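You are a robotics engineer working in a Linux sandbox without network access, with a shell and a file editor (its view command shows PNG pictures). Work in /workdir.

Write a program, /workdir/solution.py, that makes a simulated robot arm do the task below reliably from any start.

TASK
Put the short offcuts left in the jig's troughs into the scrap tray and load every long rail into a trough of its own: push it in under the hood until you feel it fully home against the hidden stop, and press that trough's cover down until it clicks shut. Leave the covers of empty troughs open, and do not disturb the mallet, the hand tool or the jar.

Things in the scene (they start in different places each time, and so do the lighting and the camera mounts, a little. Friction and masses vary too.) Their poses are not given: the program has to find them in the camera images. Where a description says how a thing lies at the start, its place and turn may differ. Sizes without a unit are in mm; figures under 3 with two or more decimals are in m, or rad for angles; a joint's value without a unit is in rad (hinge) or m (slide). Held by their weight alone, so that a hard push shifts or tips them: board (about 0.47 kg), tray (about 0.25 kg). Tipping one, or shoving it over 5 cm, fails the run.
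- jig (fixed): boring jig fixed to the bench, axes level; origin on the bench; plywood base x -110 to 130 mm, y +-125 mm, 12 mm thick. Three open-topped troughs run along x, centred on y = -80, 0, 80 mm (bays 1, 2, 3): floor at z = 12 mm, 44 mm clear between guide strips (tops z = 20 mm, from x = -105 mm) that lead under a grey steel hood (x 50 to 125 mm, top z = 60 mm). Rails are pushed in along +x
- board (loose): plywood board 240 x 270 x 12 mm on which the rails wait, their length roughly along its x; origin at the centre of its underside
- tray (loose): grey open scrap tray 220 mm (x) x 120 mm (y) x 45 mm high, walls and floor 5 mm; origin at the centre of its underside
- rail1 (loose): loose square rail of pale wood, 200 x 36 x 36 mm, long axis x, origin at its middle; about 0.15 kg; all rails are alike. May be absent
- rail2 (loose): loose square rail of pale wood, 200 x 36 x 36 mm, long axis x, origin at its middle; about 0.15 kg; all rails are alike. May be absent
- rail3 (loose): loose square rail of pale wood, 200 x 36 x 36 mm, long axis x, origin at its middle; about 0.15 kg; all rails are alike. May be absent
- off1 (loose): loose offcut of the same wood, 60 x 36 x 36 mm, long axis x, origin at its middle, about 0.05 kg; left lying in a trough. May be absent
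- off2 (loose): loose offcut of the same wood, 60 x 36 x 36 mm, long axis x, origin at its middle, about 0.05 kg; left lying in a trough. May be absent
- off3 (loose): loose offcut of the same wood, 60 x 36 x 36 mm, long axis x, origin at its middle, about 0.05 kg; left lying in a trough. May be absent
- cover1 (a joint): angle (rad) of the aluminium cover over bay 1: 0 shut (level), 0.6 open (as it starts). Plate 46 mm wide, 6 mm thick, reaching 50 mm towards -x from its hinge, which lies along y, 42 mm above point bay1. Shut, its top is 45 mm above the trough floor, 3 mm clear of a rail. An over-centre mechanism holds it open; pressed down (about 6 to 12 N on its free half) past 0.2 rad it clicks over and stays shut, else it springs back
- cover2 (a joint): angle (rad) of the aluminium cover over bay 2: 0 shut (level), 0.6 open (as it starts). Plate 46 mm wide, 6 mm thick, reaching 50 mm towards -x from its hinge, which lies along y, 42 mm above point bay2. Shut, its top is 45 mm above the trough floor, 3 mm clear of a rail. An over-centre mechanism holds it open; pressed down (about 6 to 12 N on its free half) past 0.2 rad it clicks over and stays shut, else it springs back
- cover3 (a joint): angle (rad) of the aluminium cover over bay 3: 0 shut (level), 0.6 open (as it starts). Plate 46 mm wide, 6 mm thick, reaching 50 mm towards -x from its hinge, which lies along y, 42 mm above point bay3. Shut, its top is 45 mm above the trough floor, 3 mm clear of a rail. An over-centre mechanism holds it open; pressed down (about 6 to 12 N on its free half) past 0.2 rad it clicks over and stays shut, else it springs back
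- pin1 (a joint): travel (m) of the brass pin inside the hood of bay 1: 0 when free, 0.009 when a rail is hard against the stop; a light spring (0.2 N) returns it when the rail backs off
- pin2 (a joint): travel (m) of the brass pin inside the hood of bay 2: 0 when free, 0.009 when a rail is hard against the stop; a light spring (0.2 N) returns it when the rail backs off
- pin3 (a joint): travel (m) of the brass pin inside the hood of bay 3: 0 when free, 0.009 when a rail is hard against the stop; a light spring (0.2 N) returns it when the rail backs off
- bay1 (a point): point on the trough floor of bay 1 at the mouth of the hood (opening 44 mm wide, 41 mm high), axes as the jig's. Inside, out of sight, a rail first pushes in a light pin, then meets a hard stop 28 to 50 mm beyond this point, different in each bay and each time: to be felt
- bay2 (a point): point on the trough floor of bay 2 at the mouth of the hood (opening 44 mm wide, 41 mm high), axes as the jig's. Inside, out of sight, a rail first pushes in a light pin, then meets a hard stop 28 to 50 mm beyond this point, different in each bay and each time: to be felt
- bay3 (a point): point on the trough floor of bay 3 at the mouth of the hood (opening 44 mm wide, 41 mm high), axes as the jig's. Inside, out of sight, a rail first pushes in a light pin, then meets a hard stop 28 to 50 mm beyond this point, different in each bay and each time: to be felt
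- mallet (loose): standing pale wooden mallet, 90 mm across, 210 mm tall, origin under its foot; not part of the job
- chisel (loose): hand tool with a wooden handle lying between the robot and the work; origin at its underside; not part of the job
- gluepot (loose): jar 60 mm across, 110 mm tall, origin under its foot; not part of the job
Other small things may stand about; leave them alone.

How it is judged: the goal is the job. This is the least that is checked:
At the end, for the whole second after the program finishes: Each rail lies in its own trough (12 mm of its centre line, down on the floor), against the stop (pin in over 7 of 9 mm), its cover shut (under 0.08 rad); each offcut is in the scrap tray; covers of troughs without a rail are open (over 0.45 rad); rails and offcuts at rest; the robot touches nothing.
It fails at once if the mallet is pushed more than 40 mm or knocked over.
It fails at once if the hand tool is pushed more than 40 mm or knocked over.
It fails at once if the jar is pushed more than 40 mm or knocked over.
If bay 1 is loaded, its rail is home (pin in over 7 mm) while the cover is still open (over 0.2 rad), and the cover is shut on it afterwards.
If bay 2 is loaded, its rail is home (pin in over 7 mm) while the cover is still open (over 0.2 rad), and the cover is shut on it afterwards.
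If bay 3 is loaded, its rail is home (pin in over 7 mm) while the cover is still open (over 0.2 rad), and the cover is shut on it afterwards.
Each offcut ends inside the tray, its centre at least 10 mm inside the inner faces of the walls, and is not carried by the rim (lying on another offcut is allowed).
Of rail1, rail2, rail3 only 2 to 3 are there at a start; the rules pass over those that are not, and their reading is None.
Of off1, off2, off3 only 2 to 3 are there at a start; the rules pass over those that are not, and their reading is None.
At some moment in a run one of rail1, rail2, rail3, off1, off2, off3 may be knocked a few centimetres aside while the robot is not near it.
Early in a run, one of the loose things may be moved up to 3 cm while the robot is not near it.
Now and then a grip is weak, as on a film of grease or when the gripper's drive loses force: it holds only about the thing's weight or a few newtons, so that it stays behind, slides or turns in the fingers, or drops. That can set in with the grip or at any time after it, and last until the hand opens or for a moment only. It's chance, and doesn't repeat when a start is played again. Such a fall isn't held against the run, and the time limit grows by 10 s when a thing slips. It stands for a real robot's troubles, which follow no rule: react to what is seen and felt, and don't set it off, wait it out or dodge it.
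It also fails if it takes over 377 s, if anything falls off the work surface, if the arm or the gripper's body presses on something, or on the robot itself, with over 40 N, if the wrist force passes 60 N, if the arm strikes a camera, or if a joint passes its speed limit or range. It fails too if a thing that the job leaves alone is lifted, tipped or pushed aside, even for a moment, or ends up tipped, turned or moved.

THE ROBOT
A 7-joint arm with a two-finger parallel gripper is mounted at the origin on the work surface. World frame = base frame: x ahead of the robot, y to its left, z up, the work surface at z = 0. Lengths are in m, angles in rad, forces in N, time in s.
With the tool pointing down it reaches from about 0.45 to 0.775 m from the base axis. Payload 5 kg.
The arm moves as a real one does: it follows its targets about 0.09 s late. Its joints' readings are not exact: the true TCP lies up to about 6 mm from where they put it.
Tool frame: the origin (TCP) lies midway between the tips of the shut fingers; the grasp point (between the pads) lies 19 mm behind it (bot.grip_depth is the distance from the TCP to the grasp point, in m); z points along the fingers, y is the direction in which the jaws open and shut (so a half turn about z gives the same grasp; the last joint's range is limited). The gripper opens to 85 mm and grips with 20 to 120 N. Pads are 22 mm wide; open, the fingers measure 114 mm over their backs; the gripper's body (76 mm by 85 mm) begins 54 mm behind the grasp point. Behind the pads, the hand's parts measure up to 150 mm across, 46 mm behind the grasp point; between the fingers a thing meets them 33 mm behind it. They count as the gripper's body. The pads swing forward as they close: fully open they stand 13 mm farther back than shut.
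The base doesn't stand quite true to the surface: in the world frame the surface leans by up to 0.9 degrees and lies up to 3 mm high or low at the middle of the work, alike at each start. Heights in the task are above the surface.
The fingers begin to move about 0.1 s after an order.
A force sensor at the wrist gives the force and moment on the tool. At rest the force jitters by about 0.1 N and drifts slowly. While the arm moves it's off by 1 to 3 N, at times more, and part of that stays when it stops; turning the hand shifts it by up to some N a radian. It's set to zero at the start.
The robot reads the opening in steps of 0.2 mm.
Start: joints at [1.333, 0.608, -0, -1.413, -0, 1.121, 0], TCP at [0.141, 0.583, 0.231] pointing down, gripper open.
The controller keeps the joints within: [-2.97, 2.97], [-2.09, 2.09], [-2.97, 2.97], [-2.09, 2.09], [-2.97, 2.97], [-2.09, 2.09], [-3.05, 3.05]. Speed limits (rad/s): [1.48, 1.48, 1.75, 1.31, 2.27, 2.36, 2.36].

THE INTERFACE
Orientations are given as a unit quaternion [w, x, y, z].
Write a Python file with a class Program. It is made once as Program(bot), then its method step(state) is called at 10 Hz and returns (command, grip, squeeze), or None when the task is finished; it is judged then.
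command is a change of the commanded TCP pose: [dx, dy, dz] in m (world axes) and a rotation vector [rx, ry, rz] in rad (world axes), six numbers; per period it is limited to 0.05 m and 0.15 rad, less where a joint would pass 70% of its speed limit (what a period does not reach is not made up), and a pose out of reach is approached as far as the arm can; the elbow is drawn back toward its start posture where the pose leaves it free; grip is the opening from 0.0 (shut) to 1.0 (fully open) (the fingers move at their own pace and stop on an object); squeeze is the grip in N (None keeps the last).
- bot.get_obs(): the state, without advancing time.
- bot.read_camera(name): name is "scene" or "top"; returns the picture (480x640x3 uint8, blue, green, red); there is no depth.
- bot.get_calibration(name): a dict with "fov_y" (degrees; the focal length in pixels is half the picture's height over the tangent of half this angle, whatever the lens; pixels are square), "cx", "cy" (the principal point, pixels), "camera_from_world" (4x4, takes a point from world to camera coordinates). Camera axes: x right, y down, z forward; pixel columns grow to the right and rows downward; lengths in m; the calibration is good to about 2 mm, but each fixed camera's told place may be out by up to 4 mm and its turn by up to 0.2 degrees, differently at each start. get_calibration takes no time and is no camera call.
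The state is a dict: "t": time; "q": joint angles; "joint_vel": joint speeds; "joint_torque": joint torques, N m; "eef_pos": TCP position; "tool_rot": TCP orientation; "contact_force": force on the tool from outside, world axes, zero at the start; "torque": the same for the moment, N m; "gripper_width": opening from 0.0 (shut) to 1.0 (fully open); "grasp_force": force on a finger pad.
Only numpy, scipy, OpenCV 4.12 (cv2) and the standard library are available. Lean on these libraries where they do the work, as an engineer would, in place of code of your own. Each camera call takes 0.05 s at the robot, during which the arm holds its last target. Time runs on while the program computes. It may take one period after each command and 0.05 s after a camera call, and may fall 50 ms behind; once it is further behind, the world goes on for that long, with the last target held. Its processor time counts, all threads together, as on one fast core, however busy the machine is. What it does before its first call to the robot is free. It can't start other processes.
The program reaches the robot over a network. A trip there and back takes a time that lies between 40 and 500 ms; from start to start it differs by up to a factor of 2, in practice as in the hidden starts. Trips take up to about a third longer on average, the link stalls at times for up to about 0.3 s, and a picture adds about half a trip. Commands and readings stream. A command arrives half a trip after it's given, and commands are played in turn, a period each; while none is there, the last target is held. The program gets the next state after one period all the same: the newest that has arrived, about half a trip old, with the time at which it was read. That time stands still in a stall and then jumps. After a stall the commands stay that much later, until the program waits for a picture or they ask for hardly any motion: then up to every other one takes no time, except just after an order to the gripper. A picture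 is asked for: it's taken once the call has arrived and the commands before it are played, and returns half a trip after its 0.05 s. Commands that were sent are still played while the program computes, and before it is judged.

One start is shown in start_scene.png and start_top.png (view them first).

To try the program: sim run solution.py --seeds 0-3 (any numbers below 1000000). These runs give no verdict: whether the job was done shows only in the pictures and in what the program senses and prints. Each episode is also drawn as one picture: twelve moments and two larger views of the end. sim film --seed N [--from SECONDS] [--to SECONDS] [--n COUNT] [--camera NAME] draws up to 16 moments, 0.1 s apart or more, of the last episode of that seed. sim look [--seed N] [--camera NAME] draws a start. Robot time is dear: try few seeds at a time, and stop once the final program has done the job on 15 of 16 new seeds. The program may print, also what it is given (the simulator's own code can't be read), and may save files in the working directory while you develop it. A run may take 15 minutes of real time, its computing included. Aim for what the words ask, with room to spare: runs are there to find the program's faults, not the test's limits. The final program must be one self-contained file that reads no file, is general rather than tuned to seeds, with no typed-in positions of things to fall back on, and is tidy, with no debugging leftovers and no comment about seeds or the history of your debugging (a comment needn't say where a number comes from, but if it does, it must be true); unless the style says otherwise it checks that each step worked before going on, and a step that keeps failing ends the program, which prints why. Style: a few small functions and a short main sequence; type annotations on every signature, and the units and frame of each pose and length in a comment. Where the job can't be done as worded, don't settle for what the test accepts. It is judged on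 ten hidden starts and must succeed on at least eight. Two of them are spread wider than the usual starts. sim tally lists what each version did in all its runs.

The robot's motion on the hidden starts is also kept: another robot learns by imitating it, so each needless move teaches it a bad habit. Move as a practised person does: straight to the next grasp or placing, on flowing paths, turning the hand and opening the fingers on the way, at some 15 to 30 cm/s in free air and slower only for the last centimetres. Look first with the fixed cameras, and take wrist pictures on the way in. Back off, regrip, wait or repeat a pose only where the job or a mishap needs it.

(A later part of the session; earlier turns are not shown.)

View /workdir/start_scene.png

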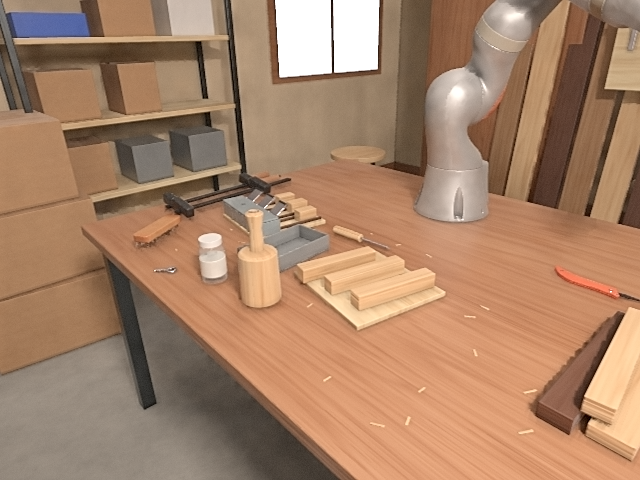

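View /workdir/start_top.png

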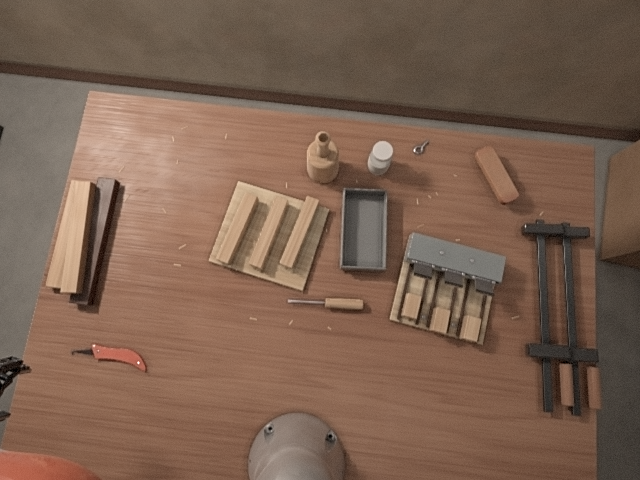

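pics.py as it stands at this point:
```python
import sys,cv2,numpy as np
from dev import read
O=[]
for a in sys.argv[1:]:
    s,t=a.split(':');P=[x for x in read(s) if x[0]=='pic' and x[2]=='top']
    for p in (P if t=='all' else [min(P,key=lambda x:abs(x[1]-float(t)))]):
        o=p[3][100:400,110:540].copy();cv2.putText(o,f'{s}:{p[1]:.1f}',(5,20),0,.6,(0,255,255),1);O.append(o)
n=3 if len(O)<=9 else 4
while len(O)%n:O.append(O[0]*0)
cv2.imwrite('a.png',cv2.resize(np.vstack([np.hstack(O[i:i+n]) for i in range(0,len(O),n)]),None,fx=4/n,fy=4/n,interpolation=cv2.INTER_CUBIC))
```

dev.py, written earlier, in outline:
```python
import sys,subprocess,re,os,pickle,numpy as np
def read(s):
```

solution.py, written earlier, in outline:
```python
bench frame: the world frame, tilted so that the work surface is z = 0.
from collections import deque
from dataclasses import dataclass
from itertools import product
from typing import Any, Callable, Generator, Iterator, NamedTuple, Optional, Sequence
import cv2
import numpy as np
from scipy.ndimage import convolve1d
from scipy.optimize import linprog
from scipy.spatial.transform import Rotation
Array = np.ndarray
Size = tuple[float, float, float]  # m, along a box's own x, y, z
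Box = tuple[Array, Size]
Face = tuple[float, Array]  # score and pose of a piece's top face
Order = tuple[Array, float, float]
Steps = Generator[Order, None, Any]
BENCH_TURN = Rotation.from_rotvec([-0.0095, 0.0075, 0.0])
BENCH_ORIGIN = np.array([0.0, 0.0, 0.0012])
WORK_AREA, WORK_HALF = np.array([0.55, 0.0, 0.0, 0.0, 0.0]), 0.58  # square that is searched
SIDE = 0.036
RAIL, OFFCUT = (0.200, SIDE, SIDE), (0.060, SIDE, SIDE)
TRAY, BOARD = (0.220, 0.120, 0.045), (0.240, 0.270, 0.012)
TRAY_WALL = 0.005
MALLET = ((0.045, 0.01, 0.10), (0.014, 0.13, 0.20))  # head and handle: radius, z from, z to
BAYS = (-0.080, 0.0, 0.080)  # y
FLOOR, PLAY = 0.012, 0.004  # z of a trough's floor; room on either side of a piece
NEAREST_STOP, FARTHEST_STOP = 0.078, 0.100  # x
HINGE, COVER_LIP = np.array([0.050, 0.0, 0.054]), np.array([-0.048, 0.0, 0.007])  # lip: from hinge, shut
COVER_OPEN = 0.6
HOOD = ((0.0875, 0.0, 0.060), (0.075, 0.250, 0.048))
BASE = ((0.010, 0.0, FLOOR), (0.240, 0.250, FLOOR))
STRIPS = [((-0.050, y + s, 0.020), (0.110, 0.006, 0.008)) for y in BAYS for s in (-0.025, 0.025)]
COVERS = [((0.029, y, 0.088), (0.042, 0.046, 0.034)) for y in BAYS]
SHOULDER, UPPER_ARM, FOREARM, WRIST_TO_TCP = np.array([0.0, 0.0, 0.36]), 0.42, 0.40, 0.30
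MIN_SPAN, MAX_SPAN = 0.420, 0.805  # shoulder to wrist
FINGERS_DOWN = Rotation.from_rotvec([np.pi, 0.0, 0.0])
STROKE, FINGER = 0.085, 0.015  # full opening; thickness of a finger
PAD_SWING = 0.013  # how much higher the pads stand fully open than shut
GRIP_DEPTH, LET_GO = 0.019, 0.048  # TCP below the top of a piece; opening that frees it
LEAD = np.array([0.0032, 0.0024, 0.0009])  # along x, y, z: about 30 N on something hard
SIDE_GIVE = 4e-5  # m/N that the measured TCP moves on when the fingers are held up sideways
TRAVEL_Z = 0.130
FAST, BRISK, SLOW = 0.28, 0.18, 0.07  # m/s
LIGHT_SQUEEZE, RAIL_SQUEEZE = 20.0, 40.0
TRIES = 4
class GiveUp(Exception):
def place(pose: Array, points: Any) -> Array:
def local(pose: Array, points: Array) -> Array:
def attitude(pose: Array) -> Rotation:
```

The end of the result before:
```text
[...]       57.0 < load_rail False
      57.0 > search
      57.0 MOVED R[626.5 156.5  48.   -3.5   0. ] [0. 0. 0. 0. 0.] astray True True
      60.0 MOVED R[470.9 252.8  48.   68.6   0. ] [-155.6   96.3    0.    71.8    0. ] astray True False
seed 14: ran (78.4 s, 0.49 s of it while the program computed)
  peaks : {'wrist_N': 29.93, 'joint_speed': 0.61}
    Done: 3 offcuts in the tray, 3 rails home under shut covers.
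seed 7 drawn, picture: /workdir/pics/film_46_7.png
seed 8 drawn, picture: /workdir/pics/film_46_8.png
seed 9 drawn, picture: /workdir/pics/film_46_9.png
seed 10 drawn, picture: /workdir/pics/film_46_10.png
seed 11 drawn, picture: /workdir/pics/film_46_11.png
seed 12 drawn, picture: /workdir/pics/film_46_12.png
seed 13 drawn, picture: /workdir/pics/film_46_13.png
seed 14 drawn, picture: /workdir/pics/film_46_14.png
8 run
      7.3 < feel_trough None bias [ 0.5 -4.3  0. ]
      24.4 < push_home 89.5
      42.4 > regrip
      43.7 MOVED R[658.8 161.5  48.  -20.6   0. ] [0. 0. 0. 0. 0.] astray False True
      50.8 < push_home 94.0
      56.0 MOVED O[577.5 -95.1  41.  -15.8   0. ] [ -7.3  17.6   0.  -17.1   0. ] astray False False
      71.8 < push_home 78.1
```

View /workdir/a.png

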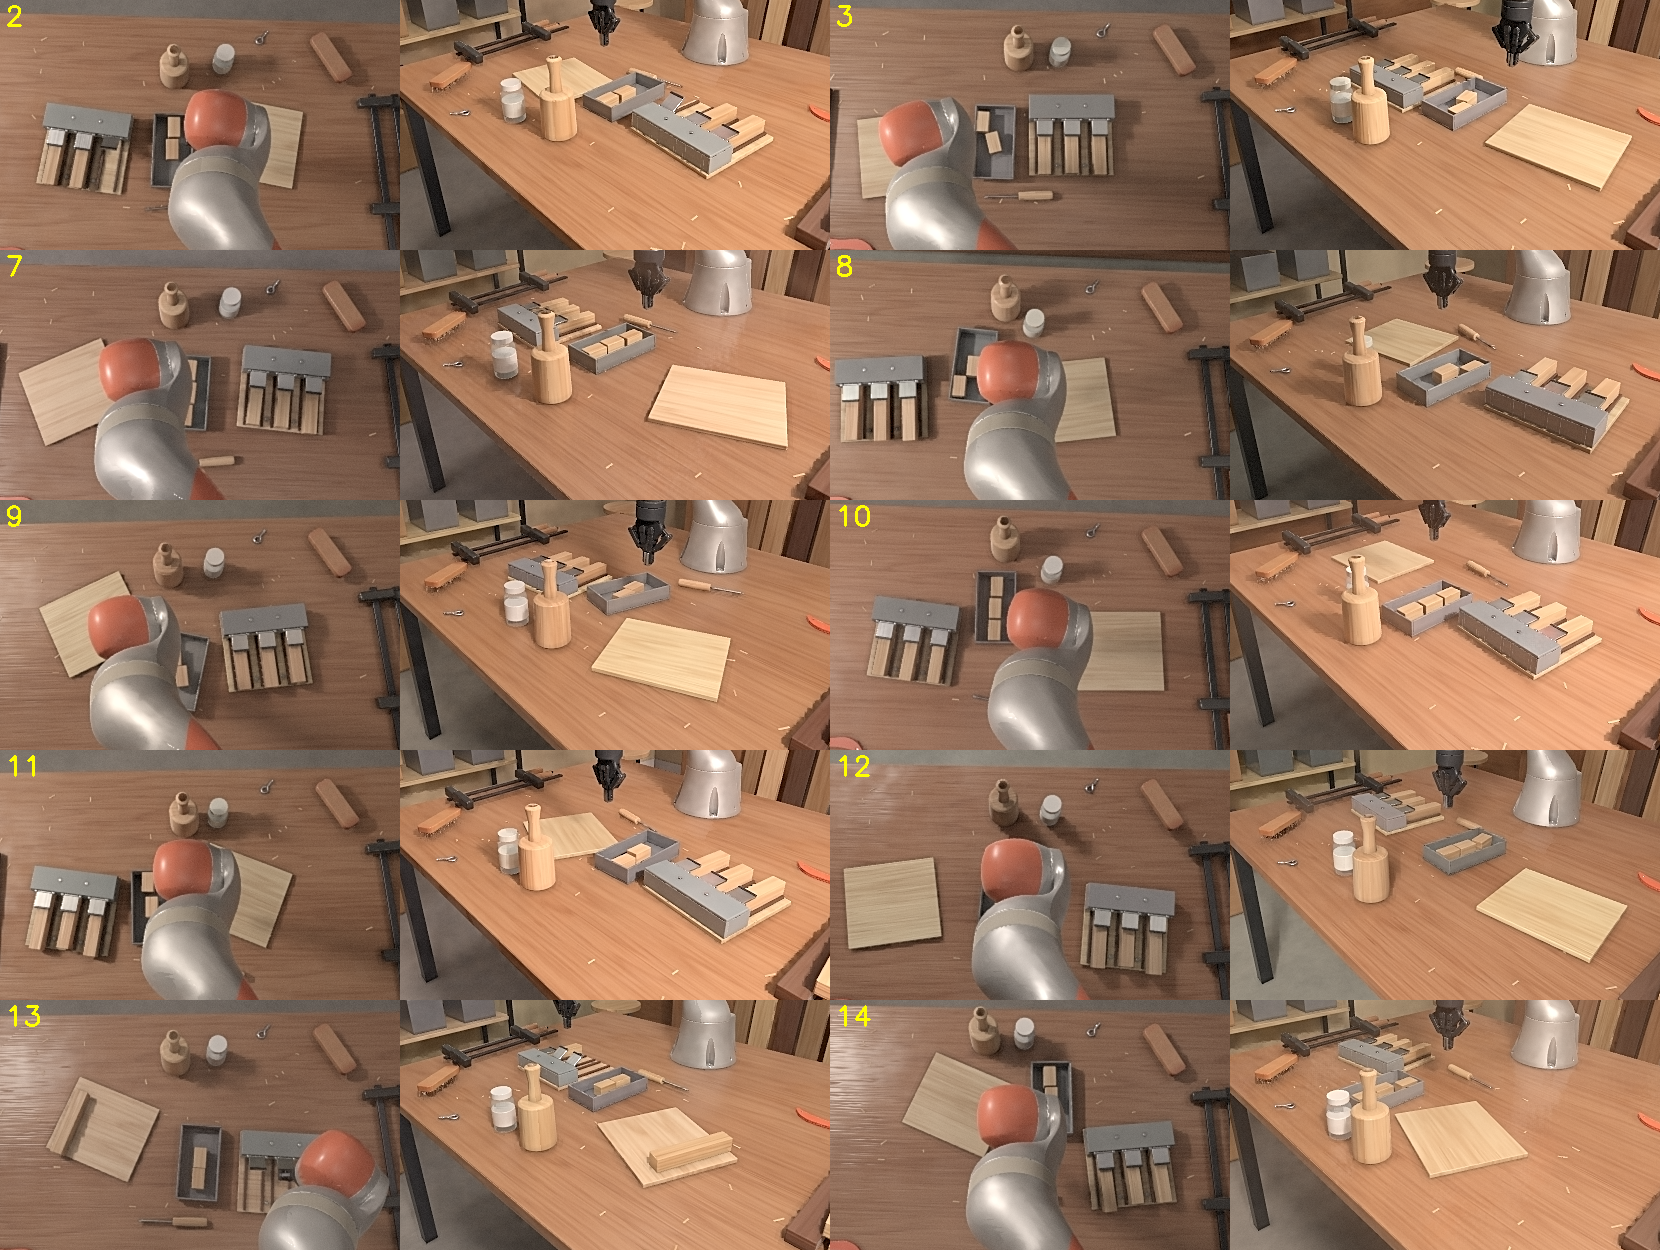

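```bash
cd /workdir; python3 pics.py 13:0 13:27.8 13:38 9:0 9:54 9:60.3 10:44 14:56 11:32; cat > st.py <<'E'
import sys,numpy as np
from dev import read
from solution import local
np.set_printoptions(precision=1,suppress=True,linewidth=220)
for s in sys.argv[1:]:
    L=read(s);R=np.array([x[1] for x in L if x[0]=='row']);E=[x[1].split() for x in L if x[0]=='ev'];j=[x[1] for x in L if x[0]=='jig'][0]
    k=np.linalg.norm(R[:,9:12],axis=1).argmax();w=(R[:,15]<.0362)&(R[:,15]>.034)&(R[:,16]<10)&(R[:,16]>.3)
    print('seed',s,'peak',R[k,0],local(j*[0,0,0,1,0],R[k,9:12]),'weak at',R[w,0],'q4max',abs(R[:,20]).max().round(3))
    T=[float(e[0]) for e in E if e[2:3]==['insert_rail']]
    for a,b in zip(T[::2],T[1::2]):
        r=R[(R[:,0]>a+2)&(R[:,0]<b)&(R[:,8]<.07)];print('  ',a,'grip Fz',R[abs(R[:,0]-a)<.3,11].max().round(),r[:18,11])
E
python3 st.py 2 3 7 8 9 10 11 12 13 14; python3 dev.py rows 10 20 37 | awk 'NR%3==0 || /[<>]/'; python3 dev.py rows 13 0 0
```

View /workdir/a.png

```text
seed 2 peak 22.8167 [-29.9  -3.8   5.9] weak at [] q4max 1.903
   12.3 grip Fz 2.0 [-2.5 -2.  -1.5 -1.8 -1.8 -1.8 -2.1 -2.  -2.  -2.2 -2.1 -1.8 -1.6 -2.3 -1.8 -1.4 -2.1]
   35.7 grip Fz 2.0 [-1.6 -2.2 -1.4 -1.6 -1.4 -1.3 -1.4 -2.  -1.9 -1.6 -1.2 -1.5 -1.3 -1.7 -1.1 -1.5 -1.1]
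seed 3 peak 45.5417 [-27.1  -0.9   1.1] weak at [] q4max 2.073
   13.9 grip Fz 2.0 [-2.1 -1.9 -2.2 -2.3 -2.1 -2.1 -2.2 -2.2 -1.7 -2.  -2.  -2.1 -2.1 -2.4 -2.2 -2.1]
   36.0 grip Fz 2.0 [-3.  -2.3 -2.1 -2.4 -2.5 -2.6 -2.5 -1.8 -1.9 -1.9 -1.5 -2.1 -1.6 -2.  -2.  -2.1 -2.2]
   52.6 grip Fz 3.0 [-1.7 -2.1 -1.8 -2.  -2.5 -2.2 -1.5 -1.9 -1.7 -2.  -1.4 -1.7 -1.7 -1.8 -1.9 -1.9 -1.3 -1.5]
seed 7 peak 70.1167 [-26.1  -2.5   1.9] weak at [] q4max 2.074
   15.2 grip Fz 2.0 [-2.1 -1.1 -1.6 -1.9 -2.  -1.6 -1.2 -1.4 -1.1 -1.7 -1.  -1.6 -1.7 -1.7 -1.6 -1.4 -1.3 -1.2]
   36.5 grip Fz 5.0 [-1.6 -1.6 -1.7 -1.3 -1.6 -1.4 -1.7 -1.4 -0.9 -0.8 -0.9 -1.2 -1.8 -1.6 -2.  -1.6 -1.8]
   60.0 grip Fz 3.0 [-1.4 -1.8 -1.8 -0.   1.4  2.1 -1.7 -1.1 -1.4 -1.5 -1.6 -1.2 -0.9 -1.5 -1.4 -1.7]
seed 8 peak 23.25 [-31.7  -2.6  19.9] weak at [4.5 4.6 4.7 4.8 4.9 5.  5.1 5.2 5.3 5.4 5.5 5.6 5.7 5.8 5.9 6.  6.1 6.2 6.3 6.4 6.5 6.6 6.7 6.8 6.9 7.  7.1 7.2 7.3 7.4 7.5 7.6 7.7 7.8 7.9 8.  8.1 8.2 8.3 8.4 8.5 8.6 8.7 8.8 8.9 9.  9.1 9.2 9.3 9.4 9.5 9.6 9.7 9.8] q4max 1.959
   13.8 grip Fz 10.0 [-1.8 -2.3 -2.6 -2.3 -1.4 -1.9 -1.8 -1.9 -1.5 -1.7 -1.7 -1.8 -1.2 -1.  -1.1 -0.7 -1.  -1.2]
   35.5 grip Fz 4.0 [-1.5 -1.4 -1.  -0.6 -1.  -1.3 -0.9 -1.1 -1.6 -1.3 -1.4 -1.1 -1.  -0.7 -0.3  0.1 -0.6 -0.4]
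   51.3 grip Fz 2.0 [-0.8 -1.3 -1.4 -1.5 -1.2 -1.3 -1.5 -1.  -1.7 -1.1 -1.5 -1.1 -0.9 -0.9 -1.2 -1.2 -1.2]
seed 9 peak 23.1167 [-29.   -2.2   0.6] weak at [ 6.2  6.3  6.4  6.5  6.6  6.7  6.8 36.1 36.2] q4max 2.074
   14.0 grip Fz 2.0 [-2.2 -1.8 -1.7 -2.1 -1.7 -1.7 -1.6 -1.8 -1.9 -2.  -1.4 -1.7 -1.7 -1.4 -1.6 -1.5 -1.3 -1.7]
   35.7 grip Fz 1.0 []
   42.8 grip Fz 1.0 [-2.5 -2.4 -2.2 -2.5 -2.4 -1.6 -2.  -2.2 -1.8 -2.  -2.  -1.7 -1.7 -2.  -2.1 -1.8 -1.6 -2. ]
   65.2 grip Fz 1.0 [-1.9 -2.6 -2.5 -1.8 -2.4 -1.9 -2.2 -1.9 -2.  -2.9 -2.1 -1.9 -2.4 -2.  -2.4 -1.9 -2.2 -1.8]
seed 10 peak 55.8917 [-33.4  -3.9  24.8] weak at [13.7 13.8] q4max 2.04
   13.2 grip Fz 2.0 []
   20.3 grip Fz 4.0 [ 3.5  4.5  4.5  4.9  4.1  4.5  4.4  3.9  4.2  5.7  3.6  4.5  5.3  4.7  4.6  1.5 -0.1 -0.2]
   61.0 grip Fz 3.0 [-2.2 -1.8 -1.9 -1.4 -2.2 -2.2 -2.4 -2.2 -1.6 -2.2 -1.5 -2.  -1.7 -1.4 -2.3 -1.3 -1.7]
   83.5 grip Fz 2.0 [-1.3 -0.7  5.6  4.6  4.6  5.2  6.   6.   6.5  6.2  5.9  5.7  5.4  5.3  5.4  1.9 -0.1  0.2]
seed 11 peak 19.9667 [-30.9  -3.    8.3] weak at [] q4max 2.037
   11.9 grip Fz 3.0 [-2.  -1.1 -1.2 -1.4 -1.5 -1.7 -1.4 -1.9 -0.9 -1.4 -0.9 -0.3 -0.6  0.3  0.1 -0.6  0.1]
   32.3 grip Fz 3.0 [-1.1 -0.8 -1.5 -0.7 -0.8 -1.4 -1.1 -1.  -1.  -1.1 -0.9 -0.7 -0.1 -0.1 -0.2  0.2]
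   49.6 grip Fz 7.0 [-1.7 -1.2 -1.1 -1.  -1.  -0.5 -1.3 -1.3 -1.3 -1.2 -0.8 -1.3 -0.8 -1.4 -0.8 -0.8 -0.8 -0.9]
seed 12 peak 48.1583 [-27.9   0.6   2.7] weak at [] q4max 2.075
   14.9 grip Fz 2.0 [-1.4 -1.6 -1.2 -2.1 -1.4 -1.4 -1.3 -1.5 -1.4 -1.  -1.  -1.1 -1.5 -1.2 -1.4 -1.8 -1.6 -1.5]
   37.3 grip Fz 5.0 [-1.7 -0.9 -0.8 -1.6 -1.4 -2.  -1.5 -1.1 -0.3 -1.4 -0.9 -1.4 -1.2 -1.6 -1.9 -1.3 -1.3]
   61.4 grip Fz 2.0 [-2.  -1.7 -1.8 -1.4 -1.9 -1.9 -2.3 -1.7 -2.1 -1.6 -1.9 -1.7 -1.7 -2.  -1.5 -1.7 -1.4 -2.1]
seed 13 peak 22.0 [-29.  -1.   1.] weak at [] q4max 2.075
   14.2 grip Fz 4.0 [-2.  -1.7 -1.7 -1.8 -1.8 -2.  -1.1 -1.  -1.7 -1.3 -1.3 -0.9 -1.8 -1.1 -1.8 -1.9 -1.5 -1.5]
seed 14 peak 24.3583 [-28.8   2.2   4.6] weak at [31.9 31.9] q4max 2.075
   14.5 grip Fz 1.0 [-2.1 -2.  -1.8 -1.2 -1.1 -1.1 -1.5 -1.6 -1.5 -1.  -1.6 -1.4 -0.8 -0.7 -0.5 -0.3 -0.8 -0.1]
   37.1 grip Fz 1.0 [-1.8 -1.5 -1.7 -1.5 -2.2 -2.  -0.5  1.4  1.6  2.3  2.4  3.3  3.3  3.3  1.8  0.1 -0.4 -1.2]
   64.1 grip Fz 1.0 [-2.  -1.1 -1.2 -1.7 -1.8 -1.5 -1.2 -1.1 -1.4 -1.3 -1.7 -1.3 -1.4 -1.6 -1.4 -0.9 -1.5 -1.7]
20.3 < pick [-0.1 -0.1  0. ]
20.3 > insert_rail
20.29 [  22.9 -519.1   30.8] 0.000 [  23.0 -519.1   29.1] F [ 0.3 -0.5  2.8] Ty -0.06 w37.5 18
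20.63 [  22.9 -519.1   65.0] 0.000 [  22.9 -519.0   30.3] F [ 0.1 -0.1 -2.8] Ty 0.04 w36.7 38
20.93 [  21.2 -512.7  114.9] 0.002 [  22.8 -519.0   58.0] F [ 0.7  0.5 -2.6] Ty 0.12 w36.7 38
21.23 [   5.6 -454.5  131.1] 0.017 [  21.9 -515.3  107.3] F [-0.2 -1.2 -1.2] Ty 0.12 w36.7 38
21.52 [ -16.1 -373.3  132.4] 0.039 [   9.9 -469.4  130.0] F [ 1.5  0.2 -1.8] Ty 0.11 w36.7 38
21.83 [ -37.9 -292.2  133.8] 0.061 [ -10.9 -391.7  132.1] F [ 0.8  0.1 -2.6] Ty 0.08 w36.7 38
22.13 [ -59.6 -211.1  135.1] 0.082 [ -32.7 -310.6  133.4] F [ 0.9 -0.5 -2.1] Ty 0.04 w36.7 38
22.40 [ -81.4 -129.9  136.5] 0.104 [ -52.0 -238.6  134.6] F [-0.9  0.8 -2.4] Ty 0.03 w36.7 38
22.73 [-103.1  -48.8  137.8] 0.126 [ -76.1 -148.5  136.2] F [ 1.1  0.5 -1.8] Ty -0.02 w36.7 38
23.04 [-124.7   31.7  138.8] 0.147 [-98.4 -65.1 137.5] F [ 0.6 -0.1 -0.9] Ty -0.08 w36.7 38
23.31 [-137.1   77.9  116.3] 0.159 [-117.7    6.9  138.7] F [ 0.9 -0.7 -0.4] Ty -0.08 w36.7 38
23.62 [-132.7   80.0   75.6] 0.160 [-135.2   71.4  125.6] F [-0.4  1.1  0.4] Ty -0.20 w36.7 39
23.93 [-125.4   80.0   67.2] 0.160 [-134.9   80.1   84.2] F [-1.7  0.7  2.9] Ty -0.33 w35.1 42
24.23 [-110.9   80.0   57.4] 0.159 [-126.8   80.1   68.2] F [-3.6  0.3  4.5] Ty -0.03 w35.1 43
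24.52 [-99.4  80.0  49.3] 0.134 [-115.2   80.1   60.4] F [-3.3 -0.4  4.1] Ty -0.05 w35.1 43
24.82 [-92.3  80.0  43.9] 0.092 [-101.9   80.1   51.0] F [-4.2 -0.2  3.9] Ty 0.26 w35.1 44
25.13 [-88.6  80.0  41.1] 0.071 [-94.2  80.1  45.2] F [-5.4  0.6  3.6] Ty 0.40 w35.1 45
25.3 > regrip
25.32 [-88.5  80.0  41.1] 0.070 [-90.6  80.1  42.4] F [-7.6 -0.4  5.3] Ty 0.75 w35.1 45
25.63 [-88.6  80.0  40.4] 0.066 [-89.0  80.1  41.1] F [-4.0  0.5  1.5] Ty 0.34 w35.7 17
25.91 [-89.7  80.0  30.3] 0.016 [-88.5  80.0  40.9] F [-0.6  0.1 -0.1] Ty -0.10 w47.9 0
26.24 [-90.0  80.0  27.8] 0.000 [-89.4  80.0  32.6] F [-0.5  0.2 -0.5] Ty -0.04 w47.9 0
26.53 [-90.0  80.0  29.0] 0.000 [-90.1  80.0  27.3] F [ 0.2  0.1 -0.2] Ty 0.00 w47.9 0
26.63 [-90.0  80.0  29.0] 0.000 [-90.0  80.0  27.6] F [ 0.4  0.2 -0.1] Ty -0.02 w47.1 0
27.1 < regrip True
27.21 [-89.2  80.0  29.5] 0.001 [-90.0  80.0  29.0] F [-0.5  0.1  1.8] Ty 0.12 w35.5 24
27.52 [-82.9  80.0  30.6] 0.005 [-89.5  80.0  29.3] F [-0.0  0.2 -1.7] Ty -0.06 w35.5 23
27.82 [-74.1  80.0  30.6] 0.005 [-85.0  80.0  30.4] F [ 0.2 -0.1 -1.2] Ty -0.05 w35.5 23
27.93 [-70.0  80.0  30.6] 0.005 [-81.7  80.0  30.6] F [ 0.5  0.4 -2.2] Ty -0.08 w35.5 23
28.3 < insert_rail True
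28.3 > push_home
28.52 [-68.2  80.0  30.6] 0.005 [-70.9  80.0  30.7] F [-2.5  0.1  5.4] Ty 0.94 w35.5 24
28.82 [-66.3  80.0  31.0] 0.008 [-69.5  80.1  30.8] F [-4.4  0.1  8.7] Ty 1.37 w35.1 45
29.09 [-64.1  80.0  31.4] 0.011 [-67.3  80.1  31.0] F [-3.7 -0.0  6.7] Ty 1.19 w35.1 45
29.40 [-61.7  80.0  31.6] 0.012 [-64.9  80.1  31.3] F [-2.0 -0.0  3.6] Ty 0.72 w35.1 44
29.73 [-59.6  80.0  31.0] 0.008 [-62.8  80.0  31.6] F [-1.4 -0.2  1.2] Ty 0.42 w35.1 44
30.02 [-57.7  80.0  31.1] 0.009 [-60.9  80.1  31.3] F [-5.1 -0.1  9.4] Ty 1.60 w35.1 45
30.33 [-55.3  80.0  31.5] 0.012 [-58.5  80.1  31.2] F [-4.4  0.0  8.8] Ty 1.54 w35.1 45
30.62 [-53.0  80.0  31.8] 0.014 [-56.2  80.1  31.5] F [-3.0  0.4  5.6] Ty 1.04 w35.1 44
30.93 [-50.8  80.0  31.8] 0.014 [-54.0  80.0  31.8] F [-1.8  0.3  2.7] Ty 0.58 w35.1 44
31.23 [-48.7  80.0  31.8] 0.014 [-51.9  80.0  31.8] F [-2.6  0.4  3.7] Ty 0.76 w35.1 44
31.49 [-46.7  80.0  31.8] 0.014 [-49.9  80.1  31.8] F [-2.7  0.2  4.9] Ty 1.00 w35.1 44
31.80 [-44.4  80.0  32.0] 0.016 [-47.5  80.1  31.9] F [-2.9 -0.2  6.5] Ty 1.27 w35.1 44
32.12 [-42.4  80.0  32.4] 0.019 [-45.5  80.1  32.0] F [-3.2  0.5  6.3] Ty 1.24 w35.1 44
32.39 [-40.6  80.0  32.4] 0.019 [-43.8  80.0  32.3] F [-2.4  0.1  3.1] Ty 0.75 w35.1 44
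32.68 [-38.2  80.0  32.4] 0.019 [-41.4  80.0  32.4] F [-2.0 -0.1  2.8] Ty 0.65 w35.1 44
33.01 [-36.1  80.0  32.4] 0.019 [-39.3  80.0  32.5] F [-2.2 -0.1  3.9] Ty 0.85 w35.1 44
33.33 [-34.1  80.0  32.4] 0.019 [-37.3  80.0  32.5] F [-3.1  0.1  4.8] Ty 1.00 w35.1 44
33.63 [-32.1  80.0  32.4] 0.019 [-35.3  80.1  32.5] F [-2.6  0.3  5.8] Ty 1.21 w35.1 44
33.92 [-30.1  80.0  32.5] 0.020 [-33.3  80.1  32.5] F [-2.4 -0.1  5.5] Ty 1.19 w35.1 44
34.23 [-28.1  80.0  32.5] 0.020 [-31.3  80.0  32.5] F [-4.4  0.4  3.2] Ty 1.52 w35.1 44
34.53 [-26.7  80.0  32.1] 0.017 [-29.9  79.9  32.3] F [-7.0 -0.3 -3.0] Ty 2.01 w35.1 43
34.82 [-25.5  80.0  31.6] 0.012 [-28.6  79.8  31.9] F [-9.3 -0.1 -6.2] Ty 2.55 w35.1 43
35.13 [-23.8  80.0  31.0] 0.008 [-27.0  79.7  31.3] F [-8.9 -0.3 -5.0] Ty 2.39 w35.1 43
35.42 [-22.3  80.0  31.0] 0.008 [-25.5  79.8  30.8] F [-7.8 -0.4 -5.2] Ty 2.00 w35.1 43
35.73 [-21.0  80.0  31.0] 0.008 [-24.2  79.7  30.5] F [-9.3 -0.2 -7.2] Ty 2.53 w35.1 43
36.02 [-23.9  80.0  31.0] 0.008 [-23.1  79.6  30.2] F [-12.3  -0.2 -12.7] Ty 2.97 w35.1 42
36.2 < push_home 106.1
36.2 > shut_cover
36.43 [-23.9  80.0  50.8] 0.008 [-23.9  80.0  31.0] F [ 0.0 -0.4  0.4] Ty 0.00 w47.9 0
36.73 [-17.9  80.0  96.9] 0.006 [-24.0  79.9  37.0] F [ 0.2 -0.0 -1.5] Ty -0.02 w47.9 0
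0.0 INIT jig [ 428.9 -279.     0.    -3.5    0. ] R[597.1 345.5  48.  -25.8   0. ]0.42 R[560.9 234.8  48.  -46.4   0. ]0.29 R[668.9 239.4  48.   59.3   0. ]0.25 O[ 375.4 -188.5   48.    -3.5    0. ]0.60 O[ 350.2 -352.3   48.    -3.5    0. ]0.54
0.0 > scrap_offcut
0.0 > pick
0.00 [-341.3  837.9  236.4] -0.011 [-342.0  840.4  236.7] F [0.0 0.0 0.0] Ty -0.01 w85.1 0
```

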